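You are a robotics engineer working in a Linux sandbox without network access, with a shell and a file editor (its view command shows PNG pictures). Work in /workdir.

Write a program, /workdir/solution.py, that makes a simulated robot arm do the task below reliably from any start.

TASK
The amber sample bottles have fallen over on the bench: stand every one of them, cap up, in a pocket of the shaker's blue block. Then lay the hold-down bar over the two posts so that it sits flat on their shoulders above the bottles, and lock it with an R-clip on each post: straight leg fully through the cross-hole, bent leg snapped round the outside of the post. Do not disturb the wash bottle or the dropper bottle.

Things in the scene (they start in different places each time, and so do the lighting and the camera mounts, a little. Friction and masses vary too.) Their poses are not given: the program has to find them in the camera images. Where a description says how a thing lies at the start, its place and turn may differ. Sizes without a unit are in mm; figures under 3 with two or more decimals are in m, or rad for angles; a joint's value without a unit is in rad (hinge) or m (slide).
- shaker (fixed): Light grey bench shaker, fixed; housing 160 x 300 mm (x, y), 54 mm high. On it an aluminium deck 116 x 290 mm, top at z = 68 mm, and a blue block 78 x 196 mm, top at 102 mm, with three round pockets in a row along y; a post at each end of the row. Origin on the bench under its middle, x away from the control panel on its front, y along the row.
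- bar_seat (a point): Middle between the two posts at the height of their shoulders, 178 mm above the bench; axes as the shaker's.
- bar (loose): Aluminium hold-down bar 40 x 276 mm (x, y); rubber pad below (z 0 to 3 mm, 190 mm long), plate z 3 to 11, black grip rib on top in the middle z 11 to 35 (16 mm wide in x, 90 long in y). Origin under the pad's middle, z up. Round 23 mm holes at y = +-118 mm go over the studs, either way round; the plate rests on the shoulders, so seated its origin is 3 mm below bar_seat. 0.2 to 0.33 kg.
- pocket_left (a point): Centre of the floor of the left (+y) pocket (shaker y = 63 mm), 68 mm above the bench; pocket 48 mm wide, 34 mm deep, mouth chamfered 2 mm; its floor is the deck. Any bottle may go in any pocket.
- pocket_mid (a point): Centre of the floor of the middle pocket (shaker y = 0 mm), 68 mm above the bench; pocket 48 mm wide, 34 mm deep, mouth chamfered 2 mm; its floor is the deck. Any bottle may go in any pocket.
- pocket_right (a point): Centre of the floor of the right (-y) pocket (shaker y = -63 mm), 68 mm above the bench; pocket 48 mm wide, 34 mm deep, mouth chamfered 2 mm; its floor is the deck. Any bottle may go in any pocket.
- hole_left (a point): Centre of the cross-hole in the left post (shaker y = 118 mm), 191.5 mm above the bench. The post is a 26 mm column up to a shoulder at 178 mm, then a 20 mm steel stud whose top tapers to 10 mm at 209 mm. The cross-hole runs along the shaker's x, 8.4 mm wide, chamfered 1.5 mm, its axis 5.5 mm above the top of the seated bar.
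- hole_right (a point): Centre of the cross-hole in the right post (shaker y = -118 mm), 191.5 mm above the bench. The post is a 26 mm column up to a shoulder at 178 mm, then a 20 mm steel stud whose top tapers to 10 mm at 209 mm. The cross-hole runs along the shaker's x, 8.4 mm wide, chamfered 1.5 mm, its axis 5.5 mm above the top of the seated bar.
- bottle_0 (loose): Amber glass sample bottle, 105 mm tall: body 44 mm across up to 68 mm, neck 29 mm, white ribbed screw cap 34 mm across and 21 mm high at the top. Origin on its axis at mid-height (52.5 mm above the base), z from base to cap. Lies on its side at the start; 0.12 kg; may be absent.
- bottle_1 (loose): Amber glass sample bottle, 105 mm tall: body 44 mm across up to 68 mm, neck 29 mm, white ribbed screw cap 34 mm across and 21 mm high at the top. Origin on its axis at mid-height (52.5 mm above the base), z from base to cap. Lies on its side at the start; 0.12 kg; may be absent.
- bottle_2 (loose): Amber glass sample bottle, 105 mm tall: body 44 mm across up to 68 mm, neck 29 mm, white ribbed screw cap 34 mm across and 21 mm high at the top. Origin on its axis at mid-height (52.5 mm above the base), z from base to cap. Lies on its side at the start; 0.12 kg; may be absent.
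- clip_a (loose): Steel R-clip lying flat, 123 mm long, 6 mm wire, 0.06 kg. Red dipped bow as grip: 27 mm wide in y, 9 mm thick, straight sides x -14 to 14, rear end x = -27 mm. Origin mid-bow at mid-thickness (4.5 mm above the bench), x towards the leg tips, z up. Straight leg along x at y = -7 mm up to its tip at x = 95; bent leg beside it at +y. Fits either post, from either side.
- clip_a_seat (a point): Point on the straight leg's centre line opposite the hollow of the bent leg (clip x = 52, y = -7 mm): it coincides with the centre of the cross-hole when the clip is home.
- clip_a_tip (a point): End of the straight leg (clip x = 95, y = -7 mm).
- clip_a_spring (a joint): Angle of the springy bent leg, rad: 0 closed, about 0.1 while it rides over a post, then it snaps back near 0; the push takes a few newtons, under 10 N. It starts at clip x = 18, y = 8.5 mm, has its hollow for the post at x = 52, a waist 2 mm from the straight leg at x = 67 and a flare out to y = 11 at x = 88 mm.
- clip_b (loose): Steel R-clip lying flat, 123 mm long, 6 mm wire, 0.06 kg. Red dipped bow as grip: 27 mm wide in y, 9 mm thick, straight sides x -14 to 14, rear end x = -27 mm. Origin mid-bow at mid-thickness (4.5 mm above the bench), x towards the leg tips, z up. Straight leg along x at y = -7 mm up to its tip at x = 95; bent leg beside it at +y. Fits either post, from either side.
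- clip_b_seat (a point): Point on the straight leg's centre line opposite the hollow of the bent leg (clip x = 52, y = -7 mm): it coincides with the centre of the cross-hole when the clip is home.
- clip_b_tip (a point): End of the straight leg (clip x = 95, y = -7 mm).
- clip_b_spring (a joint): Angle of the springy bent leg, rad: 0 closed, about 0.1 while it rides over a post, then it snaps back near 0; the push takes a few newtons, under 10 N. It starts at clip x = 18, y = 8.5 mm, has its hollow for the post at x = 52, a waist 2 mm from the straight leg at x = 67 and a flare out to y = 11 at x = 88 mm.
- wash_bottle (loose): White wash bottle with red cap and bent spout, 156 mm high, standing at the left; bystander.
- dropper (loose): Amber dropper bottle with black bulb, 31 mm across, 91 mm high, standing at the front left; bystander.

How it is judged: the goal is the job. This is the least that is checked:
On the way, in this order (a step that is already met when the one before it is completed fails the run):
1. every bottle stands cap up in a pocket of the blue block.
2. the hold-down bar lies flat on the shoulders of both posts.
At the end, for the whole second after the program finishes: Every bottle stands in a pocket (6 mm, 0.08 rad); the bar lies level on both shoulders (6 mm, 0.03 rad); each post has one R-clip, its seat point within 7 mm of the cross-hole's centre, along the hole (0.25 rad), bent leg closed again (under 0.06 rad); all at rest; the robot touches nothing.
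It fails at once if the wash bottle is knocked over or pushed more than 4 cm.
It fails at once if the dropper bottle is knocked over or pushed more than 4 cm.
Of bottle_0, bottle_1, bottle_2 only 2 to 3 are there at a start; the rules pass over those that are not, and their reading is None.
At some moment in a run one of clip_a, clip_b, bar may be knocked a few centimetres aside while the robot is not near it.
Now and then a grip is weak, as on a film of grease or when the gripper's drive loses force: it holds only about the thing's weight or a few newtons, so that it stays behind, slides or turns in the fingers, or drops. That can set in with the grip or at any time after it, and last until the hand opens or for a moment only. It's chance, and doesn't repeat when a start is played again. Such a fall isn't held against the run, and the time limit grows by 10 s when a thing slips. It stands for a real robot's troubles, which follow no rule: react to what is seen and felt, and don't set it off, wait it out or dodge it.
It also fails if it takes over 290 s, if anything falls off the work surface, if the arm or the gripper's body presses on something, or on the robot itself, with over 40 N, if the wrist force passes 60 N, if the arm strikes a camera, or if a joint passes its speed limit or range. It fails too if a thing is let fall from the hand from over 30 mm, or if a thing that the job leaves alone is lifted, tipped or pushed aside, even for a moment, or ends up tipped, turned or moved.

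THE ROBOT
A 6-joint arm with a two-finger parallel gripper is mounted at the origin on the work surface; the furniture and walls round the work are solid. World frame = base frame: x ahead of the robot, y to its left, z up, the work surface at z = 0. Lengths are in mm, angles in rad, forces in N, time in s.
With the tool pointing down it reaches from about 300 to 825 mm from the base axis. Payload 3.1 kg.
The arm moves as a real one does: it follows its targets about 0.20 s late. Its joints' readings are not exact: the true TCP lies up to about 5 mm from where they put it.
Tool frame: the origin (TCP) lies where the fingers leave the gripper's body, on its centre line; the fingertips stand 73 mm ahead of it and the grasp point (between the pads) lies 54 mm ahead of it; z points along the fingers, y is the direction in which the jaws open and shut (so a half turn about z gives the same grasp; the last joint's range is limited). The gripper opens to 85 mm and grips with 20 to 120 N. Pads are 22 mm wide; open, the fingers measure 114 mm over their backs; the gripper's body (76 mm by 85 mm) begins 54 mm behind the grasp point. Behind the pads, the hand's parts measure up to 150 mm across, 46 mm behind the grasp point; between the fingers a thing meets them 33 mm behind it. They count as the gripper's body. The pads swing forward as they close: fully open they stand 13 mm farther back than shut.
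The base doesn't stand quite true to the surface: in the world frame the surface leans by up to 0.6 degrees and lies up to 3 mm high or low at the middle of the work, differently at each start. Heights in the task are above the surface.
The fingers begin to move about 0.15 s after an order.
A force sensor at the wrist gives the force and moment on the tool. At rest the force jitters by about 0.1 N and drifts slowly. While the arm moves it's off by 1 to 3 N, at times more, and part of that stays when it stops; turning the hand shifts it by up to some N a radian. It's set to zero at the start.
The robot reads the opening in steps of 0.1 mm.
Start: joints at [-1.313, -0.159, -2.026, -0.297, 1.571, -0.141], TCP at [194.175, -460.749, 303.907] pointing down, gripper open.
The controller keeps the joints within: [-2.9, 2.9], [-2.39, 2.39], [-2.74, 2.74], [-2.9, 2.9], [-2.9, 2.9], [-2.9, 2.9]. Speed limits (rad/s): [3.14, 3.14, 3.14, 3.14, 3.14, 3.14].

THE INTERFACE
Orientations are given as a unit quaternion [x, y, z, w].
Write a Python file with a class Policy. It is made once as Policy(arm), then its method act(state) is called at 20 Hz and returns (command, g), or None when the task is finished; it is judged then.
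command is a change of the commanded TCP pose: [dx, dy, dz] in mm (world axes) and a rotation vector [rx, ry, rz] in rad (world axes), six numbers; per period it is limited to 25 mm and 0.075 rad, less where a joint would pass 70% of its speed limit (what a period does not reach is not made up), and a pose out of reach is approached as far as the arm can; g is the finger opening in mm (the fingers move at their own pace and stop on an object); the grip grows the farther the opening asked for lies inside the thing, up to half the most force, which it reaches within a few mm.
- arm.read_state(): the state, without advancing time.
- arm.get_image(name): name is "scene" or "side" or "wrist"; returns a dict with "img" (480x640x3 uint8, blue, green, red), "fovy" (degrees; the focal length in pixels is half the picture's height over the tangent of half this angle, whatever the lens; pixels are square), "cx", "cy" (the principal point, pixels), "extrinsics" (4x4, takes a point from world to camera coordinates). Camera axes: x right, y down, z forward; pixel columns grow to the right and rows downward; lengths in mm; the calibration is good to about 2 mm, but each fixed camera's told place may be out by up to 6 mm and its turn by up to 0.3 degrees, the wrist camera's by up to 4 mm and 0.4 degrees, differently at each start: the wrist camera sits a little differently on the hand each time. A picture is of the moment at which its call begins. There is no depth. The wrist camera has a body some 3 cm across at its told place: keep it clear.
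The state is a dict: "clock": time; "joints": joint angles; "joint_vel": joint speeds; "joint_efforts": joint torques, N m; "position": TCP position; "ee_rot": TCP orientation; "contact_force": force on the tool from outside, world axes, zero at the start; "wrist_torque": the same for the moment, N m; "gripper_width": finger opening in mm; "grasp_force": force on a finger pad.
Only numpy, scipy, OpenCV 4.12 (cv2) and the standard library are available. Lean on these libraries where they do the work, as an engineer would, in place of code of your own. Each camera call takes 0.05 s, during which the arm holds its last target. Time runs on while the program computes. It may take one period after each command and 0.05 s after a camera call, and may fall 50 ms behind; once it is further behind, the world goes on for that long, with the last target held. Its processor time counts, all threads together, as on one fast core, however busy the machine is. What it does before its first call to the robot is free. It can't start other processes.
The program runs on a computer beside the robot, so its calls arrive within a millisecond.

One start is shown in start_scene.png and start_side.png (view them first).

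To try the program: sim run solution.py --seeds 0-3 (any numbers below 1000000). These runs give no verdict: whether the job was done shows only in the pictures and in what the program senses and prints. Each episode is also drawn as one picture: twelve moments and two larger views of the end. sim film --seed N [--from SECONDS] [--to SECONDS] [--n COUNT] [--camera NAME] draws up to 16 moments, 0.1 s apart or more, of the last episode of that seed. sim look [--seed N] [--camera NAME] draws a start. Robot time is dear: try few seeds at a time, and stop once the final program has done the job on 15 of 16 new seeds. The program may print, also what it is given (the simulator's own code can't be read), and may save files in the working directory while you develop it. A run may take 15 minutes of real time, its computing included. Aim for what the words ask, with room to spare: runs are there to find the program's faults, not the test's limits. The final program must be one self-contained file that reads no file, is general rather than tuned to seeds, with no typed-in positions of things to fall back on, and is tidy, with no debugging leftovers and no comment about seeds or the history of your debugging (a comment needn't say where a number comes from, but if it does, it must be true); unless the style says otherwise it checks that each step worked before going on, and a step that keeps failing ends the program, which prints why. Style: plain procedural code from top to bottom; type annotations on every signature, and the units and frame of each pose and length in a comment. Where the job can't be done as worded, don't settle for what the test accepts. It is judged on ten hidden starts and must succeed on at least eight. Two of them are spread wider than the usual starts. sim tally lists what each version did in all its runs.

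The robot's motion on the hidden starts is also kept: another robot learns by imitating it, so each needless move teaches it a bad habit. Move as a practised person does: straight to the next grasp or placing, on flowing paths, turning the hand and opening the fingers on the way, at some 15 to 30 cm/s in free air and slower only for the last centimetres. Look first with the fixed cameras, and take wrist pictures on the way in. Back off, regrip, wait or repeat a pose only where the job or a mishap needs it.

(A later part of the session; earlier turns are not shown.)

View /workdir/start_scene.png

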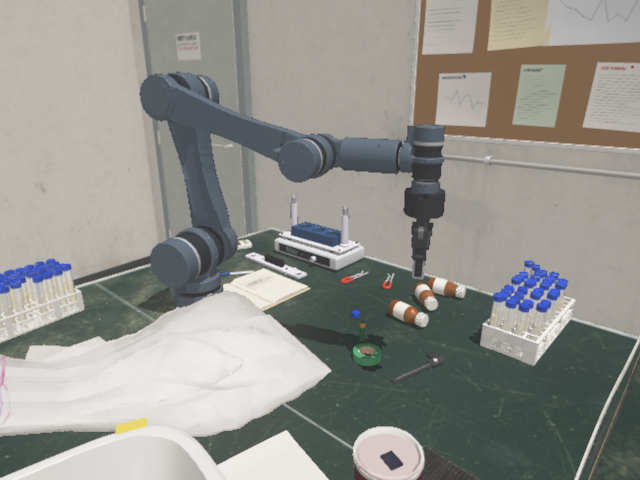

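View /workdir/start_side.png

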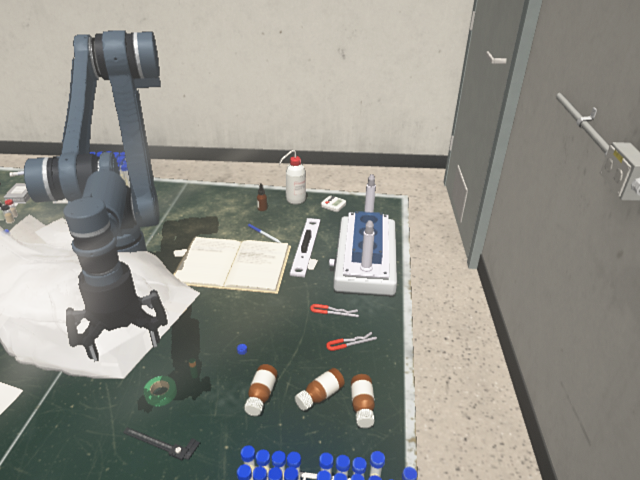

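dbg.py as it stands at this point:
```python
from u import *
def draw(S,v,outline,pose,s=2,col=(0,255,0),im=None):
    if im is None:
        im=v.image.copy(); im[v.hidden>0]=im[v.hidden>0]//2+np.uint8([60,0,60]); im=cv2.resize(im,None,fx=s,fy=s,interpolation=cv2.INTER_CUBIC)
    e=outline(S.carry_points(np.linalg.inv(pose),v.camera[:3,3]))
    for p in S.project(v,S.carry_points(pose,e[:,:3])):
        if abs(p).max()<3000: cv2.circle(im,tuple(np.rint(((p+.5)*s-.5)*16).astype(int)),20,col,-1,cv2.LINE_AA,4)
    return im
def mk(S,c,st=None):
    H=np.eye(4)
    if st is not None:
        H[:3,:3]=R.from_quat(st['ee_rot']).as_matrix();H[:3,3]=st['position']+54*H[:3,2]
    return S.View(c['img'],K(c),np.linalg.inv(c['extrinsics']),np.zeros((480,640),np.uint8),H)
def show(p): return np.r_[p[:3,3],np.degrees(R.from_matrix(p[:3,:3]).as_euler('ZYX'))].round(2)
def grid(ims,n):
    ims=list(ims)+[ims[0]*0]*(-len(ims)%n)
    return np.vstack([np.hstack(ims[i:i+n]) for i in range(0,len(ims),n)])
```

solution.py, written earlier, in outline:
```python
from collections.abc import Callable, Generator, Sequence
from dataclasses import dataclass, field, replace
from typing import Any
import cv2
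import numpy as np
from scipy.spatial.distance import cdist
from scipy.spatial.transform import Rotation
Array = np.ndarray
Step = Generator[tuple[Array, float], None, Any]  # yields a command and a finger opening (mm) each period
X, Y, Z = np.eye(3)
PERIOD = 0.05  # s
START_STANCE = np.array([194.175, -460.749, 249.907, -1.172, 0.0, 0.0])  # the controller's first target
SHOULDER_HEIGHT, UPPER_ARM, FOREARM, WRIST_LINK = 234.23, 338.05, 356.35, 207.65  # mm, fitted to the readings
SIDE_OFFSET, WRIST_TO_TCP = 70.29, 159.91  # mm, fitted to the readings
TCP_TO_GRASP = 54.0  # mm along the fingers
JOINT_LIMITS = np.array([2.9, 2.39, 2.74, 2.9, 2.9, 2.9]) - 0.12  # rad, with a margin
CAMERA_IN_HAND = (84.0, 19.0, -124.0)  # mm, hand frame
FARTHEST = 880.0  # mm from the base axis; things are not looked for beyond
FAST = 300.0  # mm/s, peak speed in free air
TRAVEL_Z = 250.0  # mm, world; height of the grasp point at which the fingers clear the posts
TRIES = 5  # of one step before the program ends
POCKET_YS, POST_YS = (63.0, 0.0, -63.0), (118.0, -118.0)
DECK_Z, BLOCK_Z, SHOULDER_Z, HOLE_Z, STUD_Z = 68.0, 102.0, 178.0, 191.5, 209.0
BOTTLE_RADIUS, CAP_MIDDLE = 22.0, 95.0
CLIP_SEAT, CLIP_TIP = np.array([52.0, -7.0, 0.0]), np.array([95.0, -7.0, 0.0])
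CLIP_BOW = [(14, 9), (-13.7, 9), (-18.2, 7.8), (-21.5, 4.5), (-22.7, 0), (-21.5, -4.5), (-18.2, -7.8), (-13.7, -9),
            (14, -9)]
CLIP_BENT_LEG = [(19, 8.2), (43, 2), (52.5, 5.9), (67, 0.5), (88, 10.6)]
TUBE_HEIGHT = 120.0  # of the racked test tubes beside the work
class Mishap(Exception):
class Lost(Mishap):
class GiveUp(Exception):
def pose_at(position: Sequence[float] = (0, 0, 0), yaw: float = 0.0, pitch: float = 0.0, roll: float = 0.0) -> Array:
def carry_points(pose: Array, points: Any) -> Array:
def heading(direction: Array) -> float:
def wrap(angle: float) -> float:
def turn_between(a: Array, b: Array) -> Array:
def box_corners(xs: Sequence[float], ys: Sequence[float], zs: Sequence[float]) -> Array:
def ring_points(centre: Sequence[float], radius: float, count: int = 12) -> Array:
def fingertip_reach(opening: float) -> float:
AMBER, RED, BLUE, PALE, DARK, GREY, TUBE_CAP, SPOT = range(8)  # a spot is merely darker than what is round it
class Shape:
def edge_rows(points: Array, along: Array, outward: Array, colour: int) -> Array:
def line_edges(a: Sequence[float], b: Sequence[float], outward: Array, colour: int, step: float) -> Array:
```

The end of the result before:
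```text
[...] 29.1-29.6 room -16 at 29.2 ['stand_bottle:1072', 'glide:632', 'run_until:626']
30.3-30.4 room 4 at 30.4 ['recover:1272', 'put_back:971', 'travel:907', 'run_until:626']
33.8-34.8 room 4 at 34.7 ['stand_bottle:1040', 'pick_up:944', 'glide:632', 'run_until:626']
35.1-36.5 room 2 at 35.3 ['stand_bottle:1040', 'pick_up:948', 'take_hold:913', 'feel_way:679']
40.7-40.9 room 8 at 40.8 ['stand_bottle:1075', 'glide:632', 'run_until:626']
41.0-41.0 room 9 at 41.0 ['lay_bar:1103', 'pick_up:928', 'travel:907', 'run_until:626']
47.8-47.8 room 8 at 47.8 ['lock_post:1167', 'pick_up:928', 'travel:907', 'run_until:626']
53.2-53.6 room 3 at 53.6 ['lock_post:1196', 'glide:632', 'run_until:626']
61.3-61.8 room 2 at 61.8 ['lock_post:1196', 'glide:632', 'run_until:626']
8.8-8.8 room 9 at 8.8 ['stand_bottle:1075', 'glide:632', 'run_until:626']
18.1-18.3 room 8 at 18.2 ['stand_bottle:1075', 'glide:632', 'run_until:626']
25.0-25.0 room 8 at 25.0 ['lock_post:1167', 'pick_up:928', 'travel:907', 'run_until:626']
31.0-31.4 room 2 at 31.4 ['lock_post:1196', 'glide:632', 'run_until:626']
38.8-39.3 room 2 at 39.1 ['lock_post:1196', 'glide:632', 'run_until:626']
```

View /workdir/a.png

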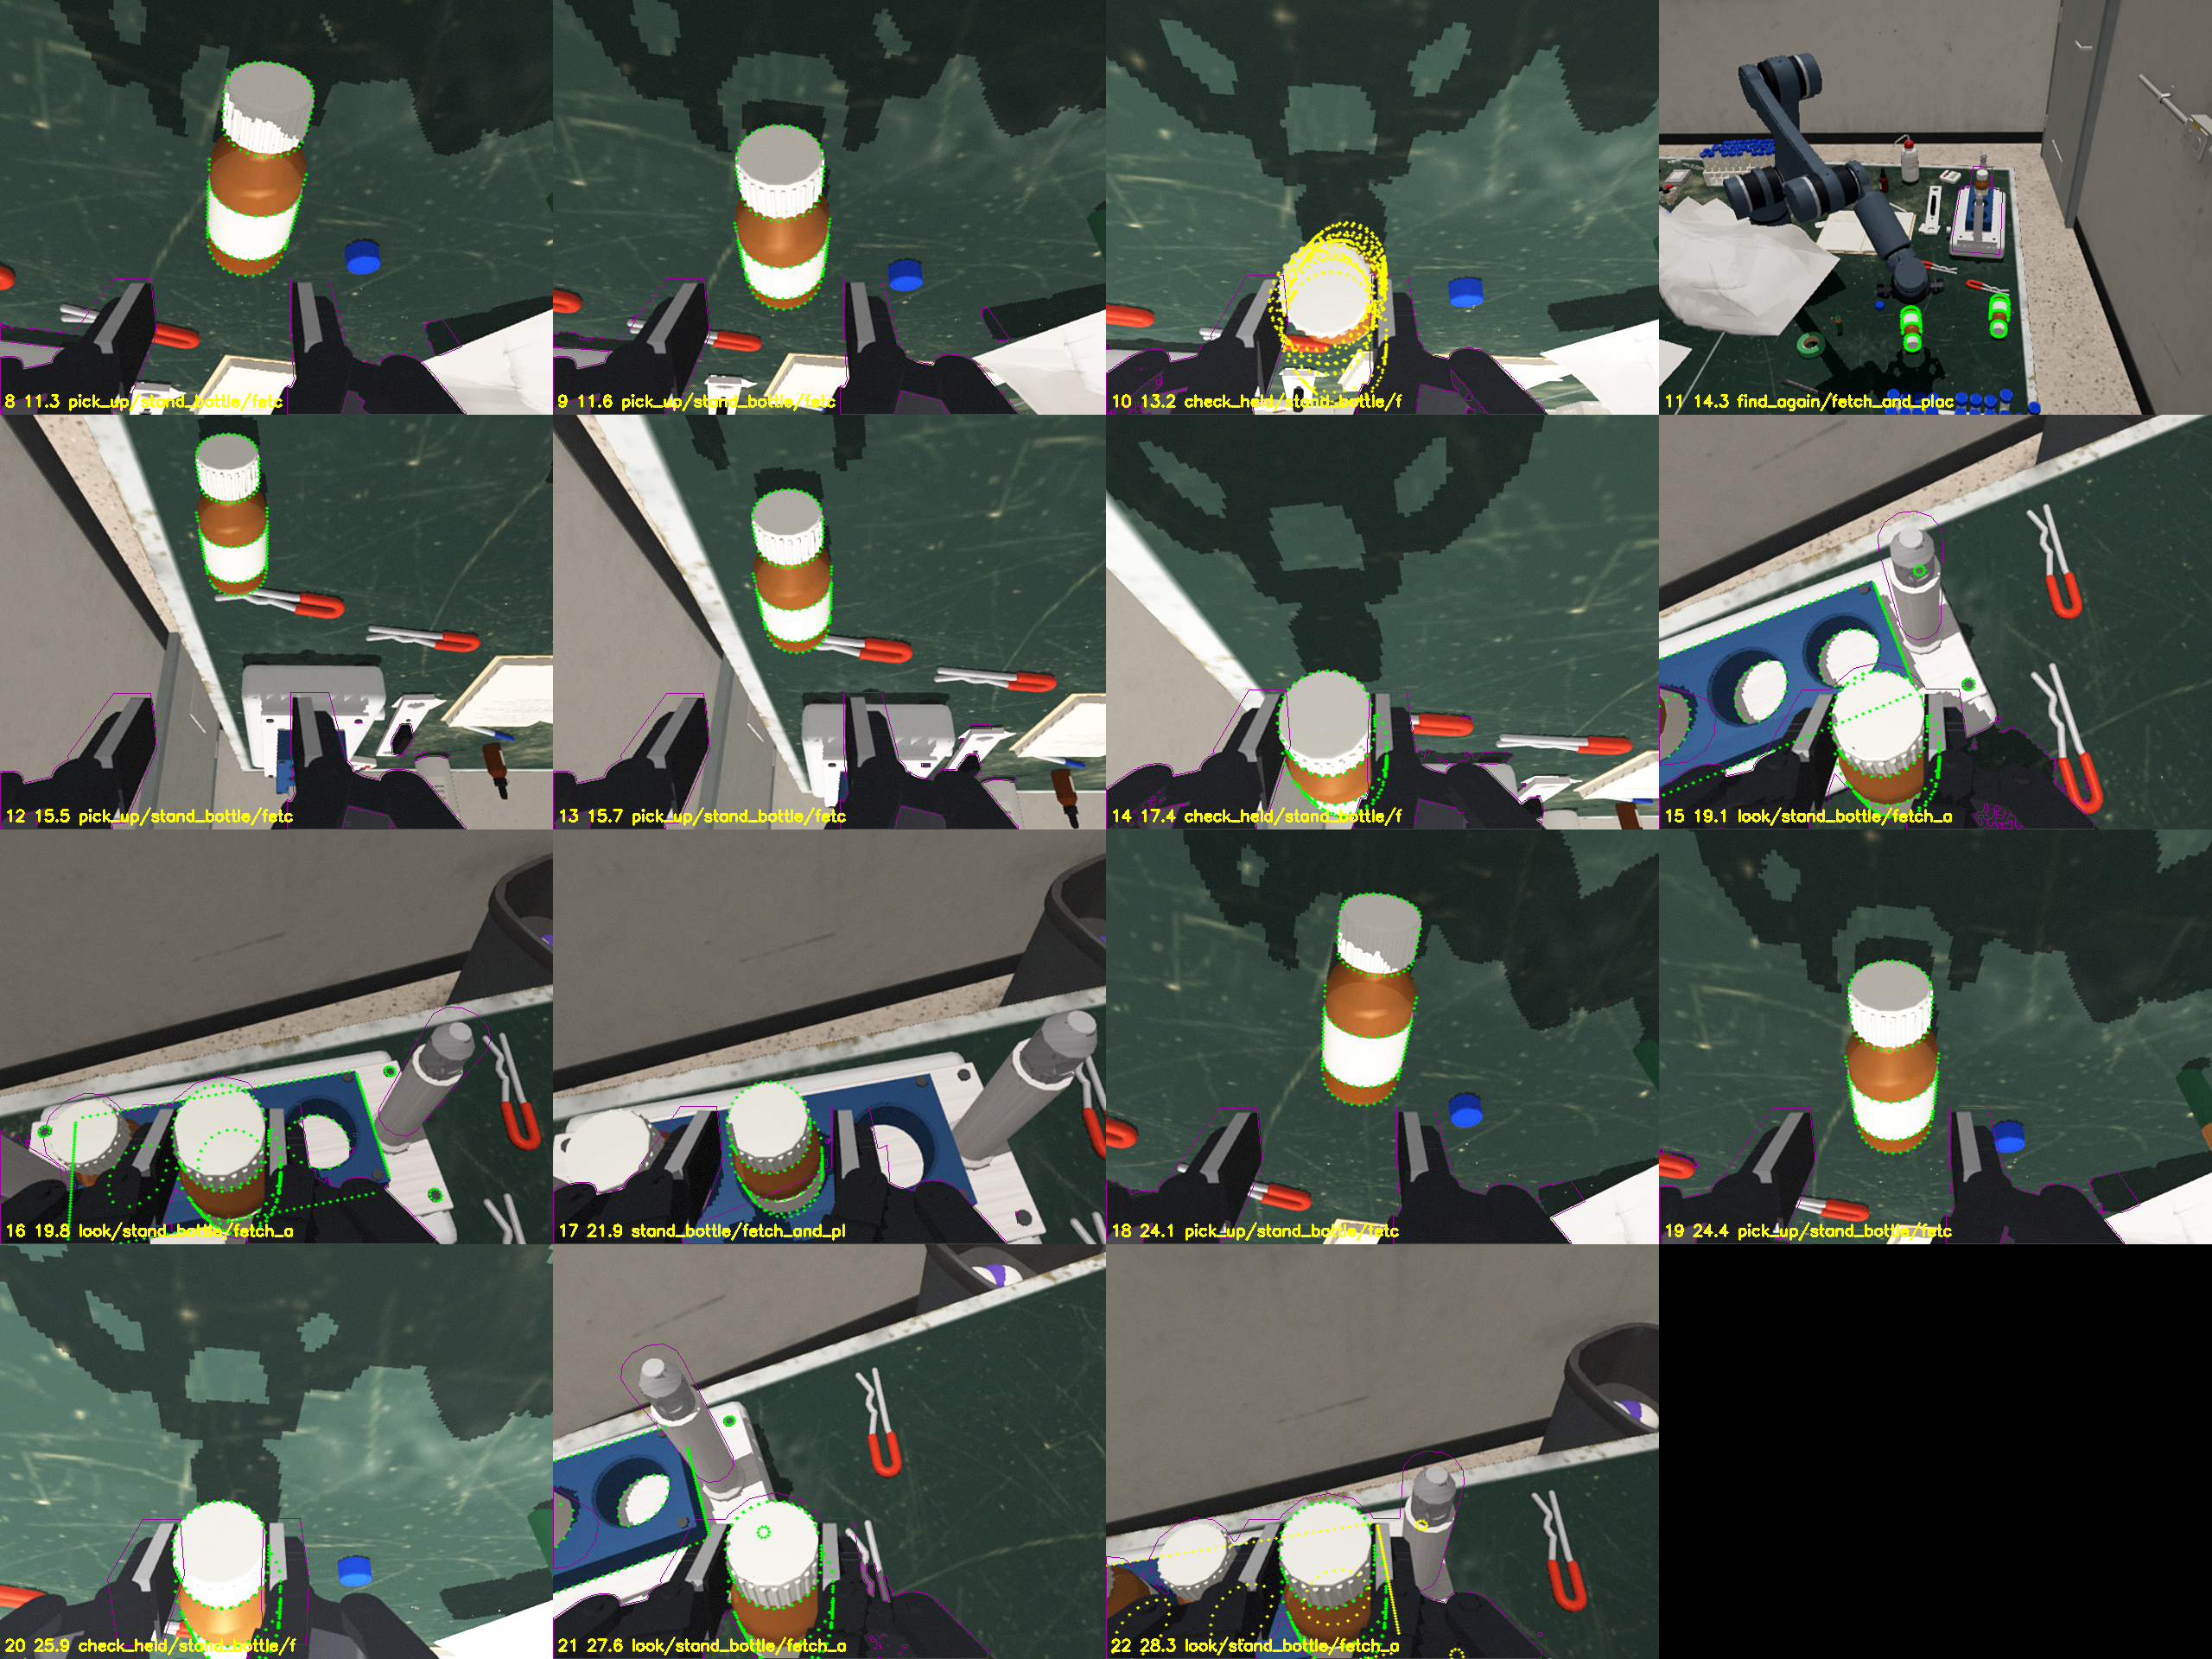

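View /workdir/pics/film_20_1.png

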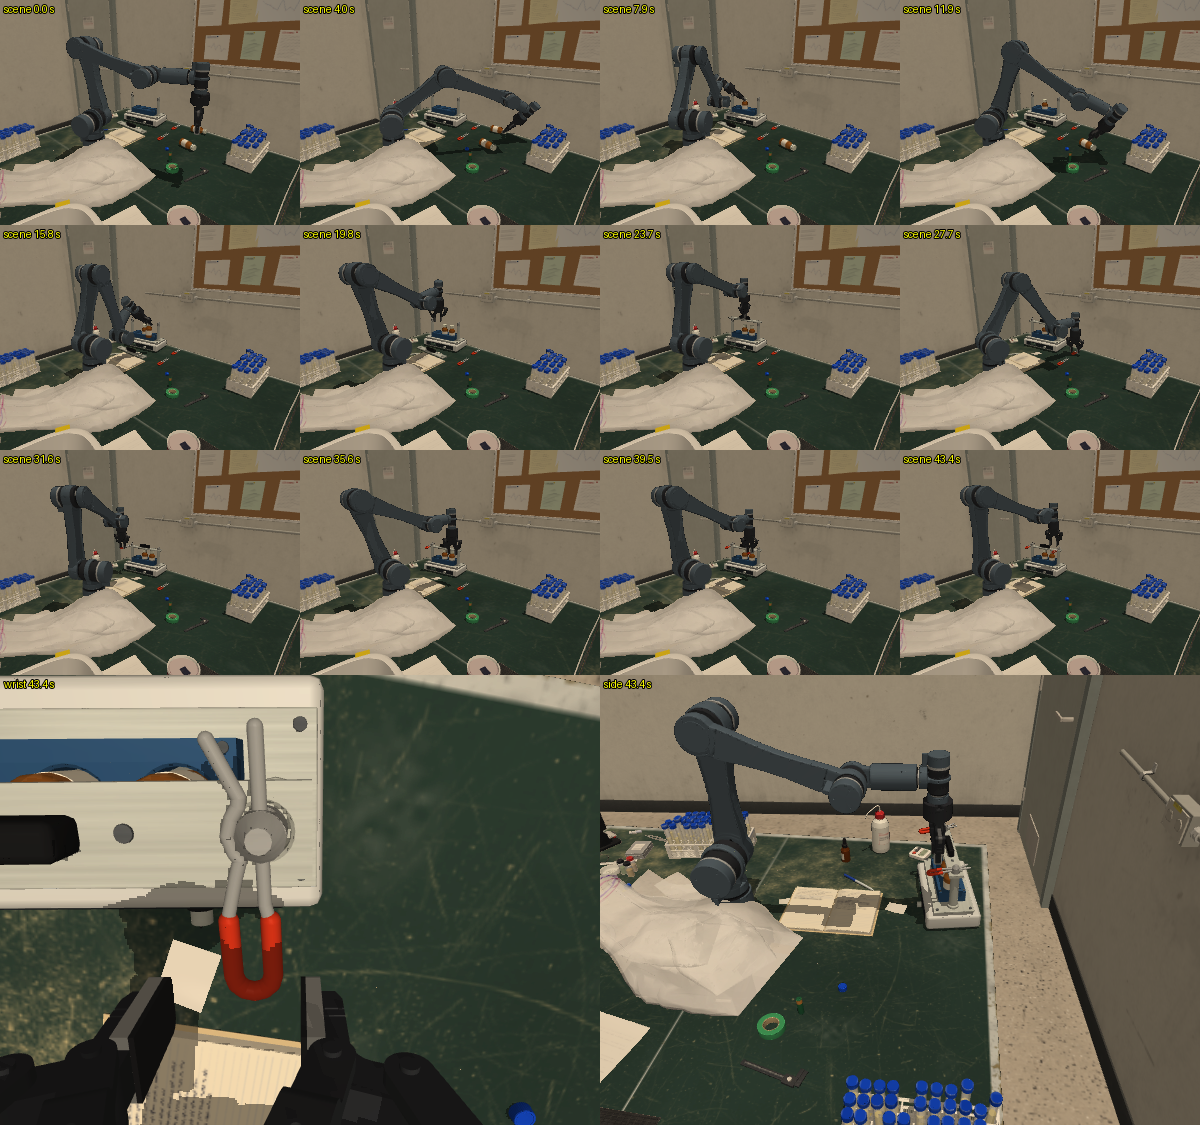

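```bash
cd /workdir; python3 rep.py 1c637 f 25 45 | cut -c1-150;python3 rep.py 09742 f 47 75 | cut -c1-150; python3 rep.py 1c637 s 30.2 35.2 | awk 'NR%2' | cut -c1-120;  python3 rep.py 09742 s 61.2 64.6 | awk 'NR%2' | cut -c1-120; sim tally | tail -3
```

```text
25.01 v18 bar_ou lies_on_posts/lay_bar/fetch_an q=0.79 [604.9 165.8 170.5   6.1   0.2  -0.1] d [ 1.   0.2  0.6  0.1  0.2 -0.1]
26.71 v19 clip_o pick_up/lock_post/fetch_and_pl q=1.00 [607.2 -93.5   1.8   1.3   0.    0. ] d [-0.   0.3 -2.6  0.1  0.   0. ]
26.71 v19 clip_o pick_up/lock_post/fetch_and_pl q=0.58 [608.3 -93.6   4.4  -0.5  -0.  180. ] d [-3.5 -1.3  0.1  1.7  0.  -0. ]
26.91 v20 clip_o pick_up/lock_post/fetch_and_pl q=1.00 [607.  -93.5   1.1   1.    0.    0. ] d [-0.2  0.1 -0.8 -0.3  0.   0. ]
28.51 v21 clip_o find_held/measure_held/check_h q=0.93 [   0.     0.    16.6    0.1   -0.1 -180. ] d [ 0.5 -0.3 -0.  -0.1  0.   0. ]
30.46 v22 shaker measure_shaker/lock_post/fetch q=0.60 [604.1 165.3  -5.1   5.9   0.    0. ] d [ 0.2 -0.5 -0.  -0.   0.   0. ]
31.26 v23 clip_o find_held/measure_held/check_h q=0.86 [   0.2    0.    16.5   -0.    -0.1 -180. ] d [0.2 0.  0.  0.1 0.  0. ]
31.26 v23 shaker measure_shaker/lock_post/fetch q=0.74 [603.5 165.   -5.1   5.9   0.    0. ] d [-0.7 -0.2  0.   0.  -0.   0. ]
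33.96 v24 clip_o find_in_post/lock_post/fetch_a q=0.83 [540.2 282.8 180.5   9.   -6.2   0.5] d [ 1.  -1.1 -3.4  3.  -3.4  0.6]
35.81 v25 clip_o pick_up/lock_post/fetch_and_pl q=1.00 [ 416.8 -109.     3.8    2.6    0.     0. ] d [ 0.4  0.5 -0.7 -0.7  0.   0. ]
35.81 v25 clip_o pick_up/lock_post/fetch_and_pl q=0.55 [ 415.6 -109.4    1.4    1.2    0.   180. ] d [ 1.2 -1.8  3.1  3.3 -0.  -0. ]
36.01 v26 clip_o pick_up/lock_post/fetch_and_pl q=1.00 [ 417.3 -108.9    4.1    2.4    0.     0. ] d [ 0.4  0.1  0.3 -0.3  0.  -0. ]
37.56 v27 clip_o find_held/measure_held/check_h q=1.00 [   0.1    0.    16.7   -0.2   -0.1 -179.9] d [ 0.5 -0.8 -0.1  0.2  0.  -0. ]
38.26 v28 shaker measure_shaker/lock_post/fetch q=0.00 [603.5 165.   -5.1   5.9   0.    0. ] d [0. 0. 0. 0. 0. 0.]
39.11 v29 clip_o find_held/measure_held/check_h q=0.83 [  -0.     0.1   16.8   -0.3   -0.1 -179.9] d [-0.2 -0.  -0.1  0.1  0.   0. ]
39.11 v29 shaker measure_shaker/lock_post/fetch q=0.85 [604.2 166.8  -5.1   5.9   0.    0. ] d [ 0.9  1.8 -0.  -0.   0.  -0. ]
41.81 v30 clip_o find_in_post/lock_post/fetch_a q=0.72 [565.   50.2 180.4   6.8  -6.    0.8] d [ 0.8 -0.8 -3.3  0.9 -3.2  0.7]
47.75 v33 bar_ou lies_on_posts/lay_bar/fetch_an q=0.80 [608.6 118.  175.2  -7.    0.1   0.5] d [ 1.1  0.2  0.7 -0.1  0.   0.3]
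49.30 v34 clip_o pick_up/lock_post/fetch_and_pl q=0.98 [441.9 -58.5   5.2 -16.4   0.    0. ] d [-0.3 -0.2  0.7 -0.1  0.   0. ]
49.30 v34 clip_o pick_up/lock_post/fetch_and_pl q=0.61 [440.8 -58.2   2.8 -18.4  -0.  180. ] d [-0.7 -1.   1.7  2.8  0.  -0. ]
49.50 v35 clip_o pick_up/lock_post/fetch_and_pl q=0.99 [441.9 -58.7   5.5 -16.4   0.    0. ] d [ 0.1 -0.2  0.3 -0.   0.   0. ]
51.10 v36 clip_o find_held/measure_held/check_h q=0.96 [  0.1  -0.   16.4   0.5  -0.1 180. ] d [ 0.7  0.1  0.1 -0.5  0.  -0. ]
52.65 v37 shaker measure_shaker/lock_post/fetch q=1.00 [606.  117.5  -0.5  -7.    0.1   0.2] d [-1.1 -1.3 -0.  -0.  -0.   0. ]
53.45 v38 clip_o find_held/measure_held/check_h q=0.88 [ -0.   -0.   16.4   0.5  -0.2 180. ] d [-0.2 -0.   0.1 -0.   0.   0. ]
53.45 v38 shaker measure_shaker/lock_post/fetch q=1.00 [606.  117.5  -0.5  -7.    0.1   0.2] d [ 0.  0. -0. -0.  0. -0.]
56.15 v39 clip_o find_in_post/lock_post/fetch_a q=0.76 [570.4 246.3 185.3  -5.1  -6.7   1.2] d [ 0.4 -0.7 -3.7  1.9 -3.9  1. ]
57.95 v40 clip_o pick_up/lock_post/fetch_and_pl q=0.99 [ 582.3 -138.8    3.6  -19.8    0.    -0. ] d [-1.6  0.1 -0.8 -1.   0.  -0. ]
57.95 v40 clip_o pick_up/lock_post/fetch_and_pl q=0.60 [ 581.7 -138.9    2.3  -21.6   -0.   180. ] d [ 0.3 -3.2  2.2  4.8  0.  -0. ]
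58.15 v41 clip_o pick_up/lock_post/fetch_and_pl q=1.00 [ 582.8 -139.     4.7  -19.9    0.    -0. ] d [ 0.5 -0.   1.1 -0.2 -0.   0. ]
59.75 v42 clip_o find_held/measure_held/check_h q=0.99 [   0.1   -0.    16.6    0.1   -0.1 -180. ] d [ 0.6 -0.3  0.  -0.1  0.  -0. ]
60.75 v43 shaker measure_shaker/lock_post/fetch q=1.00 [607.4 117.3  -0.5  -7.    0.1   0.2] d [ 1.4 -0.  -0.   0.   0.   0. ]
61.65 v44 clip_o find_held/measure_held/check_h q=0.90 [  -0.    -0.    16.6    0.1   -0.2 -180. ] d [-0.1  0.  -0.   0.   0.   0. ]
61.65 v44 shaker measure_shaker/lock_post/fetch q=0.86 [607.4 118.7  -0.5  -7.    0.1   0.2] d [-0.2  1.4 -0.  -0.  -0.  -0. ]
64.35 v45 clip_o find_in_post/lock_post/fetch_a q=0.74 [543.3  14.  184.2  -6.2  -6.6   0.8] d [ 0.5  0.  -3.8  0.8 -3.9  0.6]
30.21 [476.7 209.2 244.5] [-18.5  42.3  -5.5] F [ 1.3  5.3 -0.8] w24.7 g60 lock_post:1189 run_until:626
30.31 [465.6 232.7 244. ] [-10.   31.5 -18.4] F [ 0.6  9.5 -0.3] w24.7 g60 lock_post:1189 run_until:626
30.41 [458.9 249.2 240.7] [ -4.1  23.2 -28.1] F [1.9 5.7 0. ] w24.7 g60 lock_post:1189 run_until:626
30.56 [453.2 267.7 224.9] [  4.9   8.2 -18.3] F [ 1.5  5.8 -1. ] w24.7 g60 glide:632 run_until:626
30.66 [453.3 273.8 216.8] [ 12.7   2.8 -11. ] F [ 1.1  5.5 -0.3] w24.7 g60 glide:632 run_until:626
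30.76 [455.9 275.8 209.6] [18.6  1.6 -4.9] F [0.8 5.2 0. ] w24.7 g60 glide:632 run_until:626
30.86 [459.8 277.  203. ] [20.4  0.9  1.2] F [ 0.5  4.8 -1.4] w24.7 g60 glide:632 run_until:626
30.96 [468.4 278.6 203.5] [12.4 -0.6  0.6] F [ 2.   5.  -0.7] w24.7 g60 lock_post:1193 catch_up:656
31.06 [474.7 278.7 203.4] [ 6.1 -0.7  0.7] F [ 1.6  5.2 -0.6] w24.7 g60 lock_post:1193 catch_up:656
31.16 [478.  278.5 203.5] [ 2.8 -0.5  0.6] F [ 1.3  5.  -0.6] w24.7 g60 lock_post:1193 catch_up:656
31.26 [479.6 278.3 203.8] [ 1.5 -0.4 -0. ] F [ 1.4  5.1 -0. ] w24.7 g60 glide:632 run_until:626
31.41 [480.4 278.1 203.9] [ 1.5 -0.2 -0.9] F [ 1.3  4.9 -0.1] w24.7 g60 glide:632 run_until:626
31.51 [481.  278.  203.7] [ 1.7 -0.1 -0.7] F [ 1.1  5.1 -0. ] w24.7 g60 lock_post:1197 feel_way:679
31.61 [481.6 278.  203.4] [ 3.3  0.2 -0.3] F [0.9 5.  0.1] w24.7 g60 lock_post:1197 feel_way:679
31.71 [482.7 278.  203.3] [ 5.2  0.5 -0.2] F [0.6 5.1 0.2] w24.7 g60 lock_post:1197 feel_way:679
31.81 [484.6 278.2 203.2] [ 6.8  0.6 -0.2] F [0.6 5.  0.2] w24.7 g60 lock_post:1197 feel_way:679
31.91 [487.3 278.5 203.2] [ 7.4  0.7 -0.2] F [1.  5.1 0.2] w24.7 g60 lock_post:1197 feel_way:679
32.01 [490.6 278.9 203.5] [ 6.9  0.6 -0.5] F [0.9 4.8 0.8] w24.7 g60 lock_post:1197 feel_way:679
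32.11 [494.  279.3 203.7] [ 5.4  0.4 -0.7] F [1.1 5.1 0.6] w24.7 g60 lock_post:1197 feel_way:679
32.21 [496.9 279.6 203.8] [ 4.   0.3 -0.7] F [0.9 4.9 0.8] w24.7 g60 lock_post:1204 feel_way:679
32.31 [499.1 279.8 203.8] [ 4.8  0.3 -0.8] F [1.1 5.1 0.8] w24.7 g60 lock_post:1204 feel_way:679
32.41 [501.  280.  203.6] [ 7.4  0.6 -0.6] F [1.  5.3 0.8] w24.7 g60 lock_post:1204 feel_way:679
32.51 [503.7 280.3 203.5] [10.1  0.9 -0.5] F [1.  4.9 1.1] w24.7 g60 lock_post:1204 feel_way:679
32.61 [507.6 280.7 203.4] [12.1  1.1 -0.4] F [1.  4.8 1.1] w24.7 g60 lock_post:1204 feel_way:679
32.71 [512.4 281.2 203.3] [13.2  1.2 -0.3] F [-0.   5.3  1.5] w24.7 g60 lock_post:1204 feel_way:679
32.81 [517.4 282.4 203.2] [13.6  0.6 -0.1] F [-1.1  7.5  2. ] w24.7 g60 lock_post:1204 feel_way:679
32.91 [523.  283.1 203.2] [12.4  0.3 -0.2] F [-0.1  8.   2.4] w24.7 g60 lock_post:1204 feel_way:679
33.01 [528.5 283.6 203.3] [ 9.9  0.2 -0.2] F [-0.1  8.8  2.1] w24.7 g60 lock_post:1204 feel_way:679
33.11 [533.3 283.7 203.3] [ 6.3  0.2 -0.3] F [1.3 7.7 1.4] w24.7 g60 lock_post:1204 feel_way:679
33.21 [536.8 283.6 203.3] [ 2.8  0.3 -0.2] F [1.6 6.9 1.8] w24.7 g60 lock_post:1204 feel_way:679
33.31 [538.5 283.6 203.2] [ 1.   0.3 -0.1] F [1.1 6.6 2.2] w24.7 g60 lock_post:1205 let_go:698
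33.41 [539.3 283.6 203.2] [ 0.3  0.3 -0.1] F [0.8 6.7 2.1] w24.7 g60 lock_post:1205 let_go:698
33.51 [539.5 283.3 202.8] [0.1 0.7 0.3] F [1.  5.  0.5] w30.7 g0 lock_post:1205 let_go:698
33.61 [539.6 282.8 202.3] [-0.   1.1  6.9] F [1.3 5.1 0.5] w44.3 g0 glide:632 run_until:626
33.71 [539.5 282.8 202.5] [ 0.1  1.2 19.9] F [ 1.4  5.3 -0. ] w45.0 g0 glide:632 run_until:626
33.81 [539.3 282.7 204.6] [ 0.3  1.3 29.9] F [ 1.5  5.2 -1.4] w45.0 g0 glide:632 run_until:626
33.91 [539.8 282.9 215.2] [-0.2  1.  22.8] F [0.9 4.7 0. ] w45.0 g0 glide:632 run_until:626
34.06 [540.6 283.2 231.8] [-1.8 -2.  11.5] F [1.5 4.9 0.9] w45.0 g0 travel:907 run_until:626
34.16 [539.8 282.9 235.8] [-3.2 -9.4 13.9] F [ 1.4  5.1 -0.3] w45.0 g0 travel:907 run_until:626
34.26 [538.2 281.2 240.9] [ -5.2 -19.9   9.1] F [1.1 5.6 0.4] w45.0 g0 travel:907 run_until:626
34.36 [538.2 275.6 249.2] [-10.  -30.4   0.8] F [2.  5.3 0.9] w45.0 g0 travel:907 run_until:626
34.46 [535.8 264.9 253.4] [-13.4 -39.4  -3.4] F [1.7 5.9 0.4] w45.0 g0 travel:907 run_until:626
34.56 [530.7 249.7 252. ] [-14.9 -46.5  -2. ] F [2.2 5.5 0.3] w45.0 g0 travel:907 run_until:626
34.66 [525.3 231.3 252.2] [-16.7 -53.   -2.2] F [1.7 5.5 0.2] w45.0 g0 travel:907 run_until:626
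34.76 [519.1 210.  252.4] [-18.3 -58.3  -2.4] F [1.  4.  0.1] w45.0 g0 travel:907 run_until:626
34.86 [512.5 186.3 252.8] [-19.9 -62.4  -2.8] F [ 1.7  4.  -0.5] w45.0 g0 travel:907 run_until:626
34.96 [505.5 160.6 253.5] [-21.3 -65.3  -3.5] F [1.4 4.5 0.5] w45.0 g0 travel:907 run_until:626
35.06 [497.7 133.4 253.6] [-21.9 -66.8  -3.6] F [ 2.1  4.8 -0.4] w45.0 g0 travel:907 run_until:626
35.16 [489.5 105.3 253.8] [-22.1 -67.1  -5.3] F [1.4 3.5 0.2] w45.0 g0 pick_up:929 run_until:626
61.20 [466.9  23.1 207.3] [16.9 -3.4  1.1] F [-6.8 -2.1 -1.9] w24.6 g59 glide:632 run_until:626
61.30 [474.8  22.  207.7] [ 9.1 -2.3  0.6] F [-5.9 -2.1 -0.4] w24.6 g59 lock_post:1193 catch_up:656
61.40 [479.7  21.4 207.6] [ 4.2 -1.6  0.7] F [-6.6 -2.2 -0.3] w24.6 g59 lock_post:1193 catch_up:656
61.50 [482.   21.  207.7] [ 1.9 -1.3  0.6] F [-6.3 -2.3 -0.4] w24.6 g59 lock_post:1193 catch_up:656
61.60 [483.   20.9 207.9] [ 0.9 -1.1  0.4] F [-6.3 -2.1 -0.6] w24.6 g59 lock_post:1193 catch_up:656
61.75 [483.6  20.7 208.2] [ 1.8 -0.2 -0.6] F [-6.3 -2.  -0.6] w24.6 g59 glide:632 run_until:626
61.85 [484.   20.7 208.1] [ 2.1  0.2 -0.8] F [-6.2 -2.  -0.5] w24.6 g59 lock_post:1197 feel_way:679
61.95 [484.9  20.5 207.8] [ 2.7  0.1 -0.4] F [-6.3 -2.  -0.2] w24.6 g59 lock_post:1197 feel_way:679
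62.05 [486.   20.4 207.6] [ 4.4 -0.1 -0.2] F [-6.6 -2.1  0.1] w24.6 g59 lock_post:1197 feel_way:679
62.15 [487.5  20.2 207.5] [ 6.1 -0.3 -0.2] F [-6.7 -2.3  0.1] w24.6 g59 lock_post:1197 feel_way:679
62.25 [489.8  20.  207.4] [ 7.3 -0.5 -0.1] F [-6.5 -2.   0.2] w24.6 g59 lock_post:1197 feel_way:679
62.35 [492.8  19.7 207.5] [ 7.5 -0.5 -0.1] F [-6.6 -1.8  0.8] w24.6 g59 lock_post:1197 feel_way:679
62.45 [496.1  19.3 207.7] [ 6.5 -0.5 -0.4] F [-6.1 -1.7  1. ] w24.6 g59 lock_post:1197 feel_way:679
62.55 [499.1  19.  207.6] [ 5.  -0.3 -0.3] F [-6.4 -2.1  0.9] w24.6 g59 lock_post:1204 feel_way:679
62.65 [501.5  18.7 207.5] [ 4.7 -0.4 -0.2] F [-6.4 -2.   1.1] w24.6 g59 lock_post:1204 feel_way:679
62.75 [503.4  18.5 207.5] [ 6.6 -0.6 -0.2] F [-6.6 -2.2  1. ] w24.6 g59 lock_post:1204 feel_way:679
62.85 [505.8  18.3 207.4] [ 9.2 -1.  -0.2] F [-6.7 -2.3  1.1] w24.6 g59 lock_post:1204 feel_way:679
62.95 [509.2  17.9 207.4] [11.4 -1.3 -0.1] F [-6.6 -1.8  1.2] w24.6 g59 lock_post:1204 feel_way:679
63.05 [513.7  17.5 207.4] [12.9 -1.6 -0.1] F [-7.2 -1.8  1.7] w24.6 g59 lock_post:1204 feel_way:679
63.15 [518.8  17.2 207.3] [13.5 -2.  -0. ] F [-8.1  0.1  1.9] w24.6 g59 lock_post:1204 feel_way:679
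63.25 [524.4  16.6 207.2] [12.9 -2.   0.1] F [-8.  -0.1  1.7] w24.6 g59 lock_post:1204 feel_way:679
63.35 [530.1  16.  207.4] [10.9 -1.9 -0.2] F [-7.  -0.4  1.4] w24.6 g59 lock_post:1204 feel_way:679
63.45 [535.2  15.4 207.5] [ 8.  -1.5 -0.2] F [-6.4 -0.1  2.2] w24.6 g59 lock_post:1204 feel_way:679
63.55 [539.2  14.9 207.5] [ 4.3 -1.1 -0.2] F [-6.2 -1.1  1.7] w24.6 g59 lock_post:1204 feel_way:679
63.65 [541.7  14.3 207.4] [ 1.8 -0.4 -0.1] F [-6.5 -2.3  1.8] w24.6 g59 lock_post:1204 feel_way:679
63.75 [542.8  14.2 207.4] [ 0.7 -0.4 -0.2] F [-6.5 -2.   1.8] w24.6 g59 lock_post:1205 let_go:698
63.85 [543.3  14.2 207.4] [ 0.2 -0.3 -0.2] F [-6.7 -1.9  1.9] w24.6 g59 lock_post:1205 let_go:698
63.95 [543.2  14.1 206.8] [ 0.3 -0.2  2.2] F [-6.3 -1.8 -0.1] w37.8 g0 glide:632 run_until:626
64.05 [543.2  13.7 206.8] [ 0.3  0.1 12.8] F [-6.5 -2.  -0.2] w45.0 g0 glide:632 run_until:626
64.15 [544.1  13.5 208.7] [-0.6  0.3 24.5] F [-5.9 -1.7  0.3] w45.0 g0 glide:632 run_until:626
64.25 [543.5  13.5 214.7] [-0.   0.3 27.1] F [-6.9 -1.8 -0.6] w45.0 g0 glide:632 run_until:626
64.35 [544.4  13.4 227. ] [-0.9  0.4 15.3] F [-6.8 -1.9  0.6] w45.0 g0 
64.50 [544.1  13.4 237.9] [-0.7  0.4  4.3] F [-6.4 -2.1  0.3] w45.0 g0 
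64.60 [543.7  13.5 240.2] [-0.2  0.3  2.1] F [-6.3 -1.9  0.3] w45.0 g0 
version 5, dev.py: 2 runs, on seeds 0-1; peak wrist force 9 N, highest fall 0 mm, largest shift of a thing to be left alone 0 mm
version 6, dev.py: 2 runs, on seeds 0-1; peak wrist force 10 N, highest fall 4 mm, largest shift of a thing to be left alone 0 mm
The program as it stands hasn't run.
```

```bash
cd /workdir; cat > t7.py <<'E'
from dbg import *
import solution as S, glob, time
def V(L,f):
    t,n,w,img,lens,cam,hand,wd=L['views'][f[0]]; return S.View(img,lens,cam,np.unpackbits(f[6]).reshape(480,640),hand)
for k in ('09742','1c637'):
  L=pickle.load(open(f'd/r{k}.pkl','rb'))
  for f in L['fits']:
    if f[1]=='clip_outline' and 'held' in f[2]:
        v=V(L,f);o=[]
        for d in (0,4,8):
            g=f[4]@S.pose_at(pitch=np.radians(d))
            p,q=S.fit(v,S.clip_outline,g,(2,1,.3,.003,.06,.02),(8,4,3,2)); p2,q2=S.fit(v,S.clip_outline,g,S.CLIP.play,(6,3,2)); o.append((show(np.linalg.inv(f[4])@p)[[0,2,4]].tolist(),round(q,2),round(q2,2)))
        print(o)
class A:
    def get_image(s,n): return d[n]
for f in sorted(glob.glob('d/s*.pkl')):
    if 'surv' in f: continue
    d=pickle.load(open(f,'rb'));r=S.Robot(A(),d['st']);t=time.time();S.measure_mount(r);b=S.survey_bench(r);t=time.time()-t
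    n=len(b.loose['bottle']);o=[]
    for py in S.POCKET_YS[-n:]:
        t1=time.time();i,p,h,y=S.plan_bottle(r,b,py);t1=time.time()-t1;del b.loose['bottle'][i];g=S.stance_for(p,h)
        o.append((np.degrees([g[3],g[4],y]).round().tolist(),round(S.room_at(g,S.finger_balls(52),S.obstacles(b))),round(S.room_at(S.upright_over(h,y,S.pocket_pose(b,py)),S.finger_balls(42),S.obstacles(b)))));b.filled.append(py);r.goal[3]=y
    print(f[3:8],round(t,2),round(t1,2),n,len(b.loose['bar']),len(b.loose['clip']),len(b.rack),o)
E
python3 t7.py
```

```text
[([0.01, 0.17, 0.57], 0.98, 0.96), ([0.01, 0.16, 0.68], 0.98, 0.87), ([0.03, 0.14, 0.81], 0.98, 0.85)]
[([0.18, -0.08, 1.38], 0.9, 0.88), ([0.19, -0.09, 1.5], 0.91, 0.84), ([0.2, -0.11, 1.65], 0.88, 0.85)]
[([0.04, 0.03, 0.52], 0.99, 0.99), ([0.05, 0.02, 0.6], 0.99, 0.88), ([0.05, 0.01, 0.65], 0.98, 0.85)]
[([0.2, -0.07, 1.54], 0.92, 0.9), ([0.21, -0.06, 1.7], 0.92, 0.86), ([0.24, -0.1, 1.91], 0.92, 0.84)]
[([0.32, -0.08, 2.12], 0.99, 0.94), ([0.33, -0.12, 2.29], 0.99, 0.86), ([0.34, -0.14, 2.5], 0.99, 0.86)]
[([0.24, 0.02, 1.82], 0.89, 0.86), ([0.27, -0.01, 2.03], 0.9, 0.79), ([0.31, -0.03, 2.26], 0.9, 0.82)]
[([0.11, -0.16, 1.12], 1.0, 1.0), ([0.12, -0.17, 1.23], 1.0, 0.86), ([0.12, -0.17, 1.37], 0.99, 0.85)]
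[([0.35, -0.12, 2.32], 0.88, 0.84), ([0.65, -0.16, 3.84], 0.83, 0.82), ([0.8, -0.19, 4.55], 0.83, 0.8)]
0.pkl 0.95 0.05 2 1 2 46 [([-87.0, -40.0, -44.0], 31, 9), ([-106.0, -40.0, -4.0], 29, 9)]
1.pkl 1.08 0.05 3 1 2 35 [([-61.0, -33.0, 3.0], 14, 9), ([-83.0, -40.0, -17.0], 16, 9), ([-98.0, -40.0, -17.0], 31, 9)]
Traceback (most recent call last):
  File "/workdir/t7.py", line 21, in <module>
    t1=time.time();i,p,h,y=S.plan_bottle(r,b,py);t1=time.time()-t1;del b.loose['bottle'][i];g=S.stance_for(p,h)
                           ~~~~~~~~~~~~~^^^^^^^^
  File "/workdir/solution.py", line 1025, in plan_bottle
    raise GiveUp("there is no room for the hand at any bottle")
solution.GiveUp: there is no room for the hand at any bottle
```

```bash
cd /workdir; cat > t8.py <<'E'
from dbg import *
import solution as S, glob, time
class A:
    def get_image(s,n): return d[n]
d=pickle.load(open('d/s1f354.pkl','rb'));r=S.Robot(A(),d['st']);b=S.survey_bench(r);print(b.rack[:,:2].T)
bs=b.loose['bottle']
for i,p in enumerate(bs):
    b.loose['bottle']=bs[:i]+bs[i+1:]
    for side,sl in ((1,40),(1,33),(-1,47),(-1,40)):
        g=S.stance_for(p,S.bottle_held(side,np.radians(sl)));print(i,side,sl,g,S.solve_arm(S.hand_pose(g))[0],round(S.room_at(g,S.finger_balls(52),S.obstacles(b))))
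b.loose['bottle']=[]
for py in S.POCKET_YS:
    print(S.pocket_yaws(b,py,S.bottle_held(-1,np.radians(47))).T);b.filled.append(py)
E
python3 t8.py
```

```text
[[ 400.  400.  400.  420.  420.  420.  440.  440.  440.  460.  460.  480.  480.  520.  520.  520.  540.  540.  540.  560.  560.  580.  580.  600.  600.  600.
   620.  620.]
 [-580. -560. -540. -580. -560. -540. -580. -560. -540. -580. -560. -580. -560. -580. -560. -540. -580. -560. -540. -580. -560. -580. -560. -580. -560. -540.
  -560. -540.]]
0 1 40 [ 572.044 -275.744   28.362   -2.283   -0.698    0.   ] [-0.782  0.657 -1.902 -0.93   2.267  1.48 ] 4
0 1 33 [ 572.493 -275.224   28.871   -2.283   -0.576    0.   ] [-0.746  0.637 -1.9   -0.944  2.146  1.53 ] 18
0 -1 47 [ 571.639 -276.213   27.774    0.859    0.82    -0.   ] [-0.814  0.679 -1.899 -0.898  2.386 -1.719] 10
0 -1 40 [ 572.044 -275.744   28.362    0.859    0.698   -0.   ] [-0.782  0.657 -1.902 -0.93   2.267 -1.662] 20
1 1 40 [ 481.563 -395.858   28.362   -1.776   -0.698   -0.   ] [-0.964  0.699 -1.457 -0.062  2.056  0.679] -34
1 1 33 [ 481.703 -395.185   28.871   -1.776   -0.576   -0.   ] [-0.941  0.65  -1.558 -0.226  1.986  0.747] -29
1 -1 47 [ 481.437 -396.465   27.774    1.366    0.82     0.   ] [-0.984  0.762 -1.339  0.116  2.118 -2.537] -22
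1 -1 40 [ 481.563 -395.858   28.362    1.366    0.698    0.   ] [-0.964  0.699 -1.457 -0.062  2.056 -2.462] -2
2 1 40 [ 416.928 -375.857   28.362   -1.573   -0.698   -0.   ] [-0.996  0.607 -1.561  0.016  1.929  0.463] -23
2 1 33 [ 416.929 -375.17    28.871   -1.573   -0.576   -0.   ] [-0.977  0.544 -1.681 -0.161  1.882  0.517] -16
2 -1 47 [ 416.926 -376.477   27.774    1.568    0.82     0.   ] [-1.011  0.683 -1.428  0.197  1.971 -2.736] -12
2 -1 40 [ 416.928 -375.857   28.362    1.568    0.698    0.   ] [-0.996  0.607 -1.561  0.016  1.929 -2.679] 8
[[   2.219    2.394    2.568    2.743    2.917    3.092    3.266   -2.842   -2.668   -2.493   -2.319]
 [  -7.083  -12.439  -13.13    -9.807   -0.821 -100.    -100.    -100.    -100.      15.06    18.424]]
[[   2.219    2.394    2.568    2.743    2.917    3.092    3.266   -2.842   -2.668   -2.493   -2.319]
 [   1.932    3.565    4.405    6.987    9.283 -100.    -100.    -100.    -100.      17.896   19.24 ]]
[[   2.219    2.394    2.568    2.743    2.917    3.092   -3.017   -2.842   -2.668   -2.493   -2.319]
 [   1.932    3.565    4.405    6.987 -100.    -100.    -100.    -100.     -13.13   -12.439   -7.083]]
```

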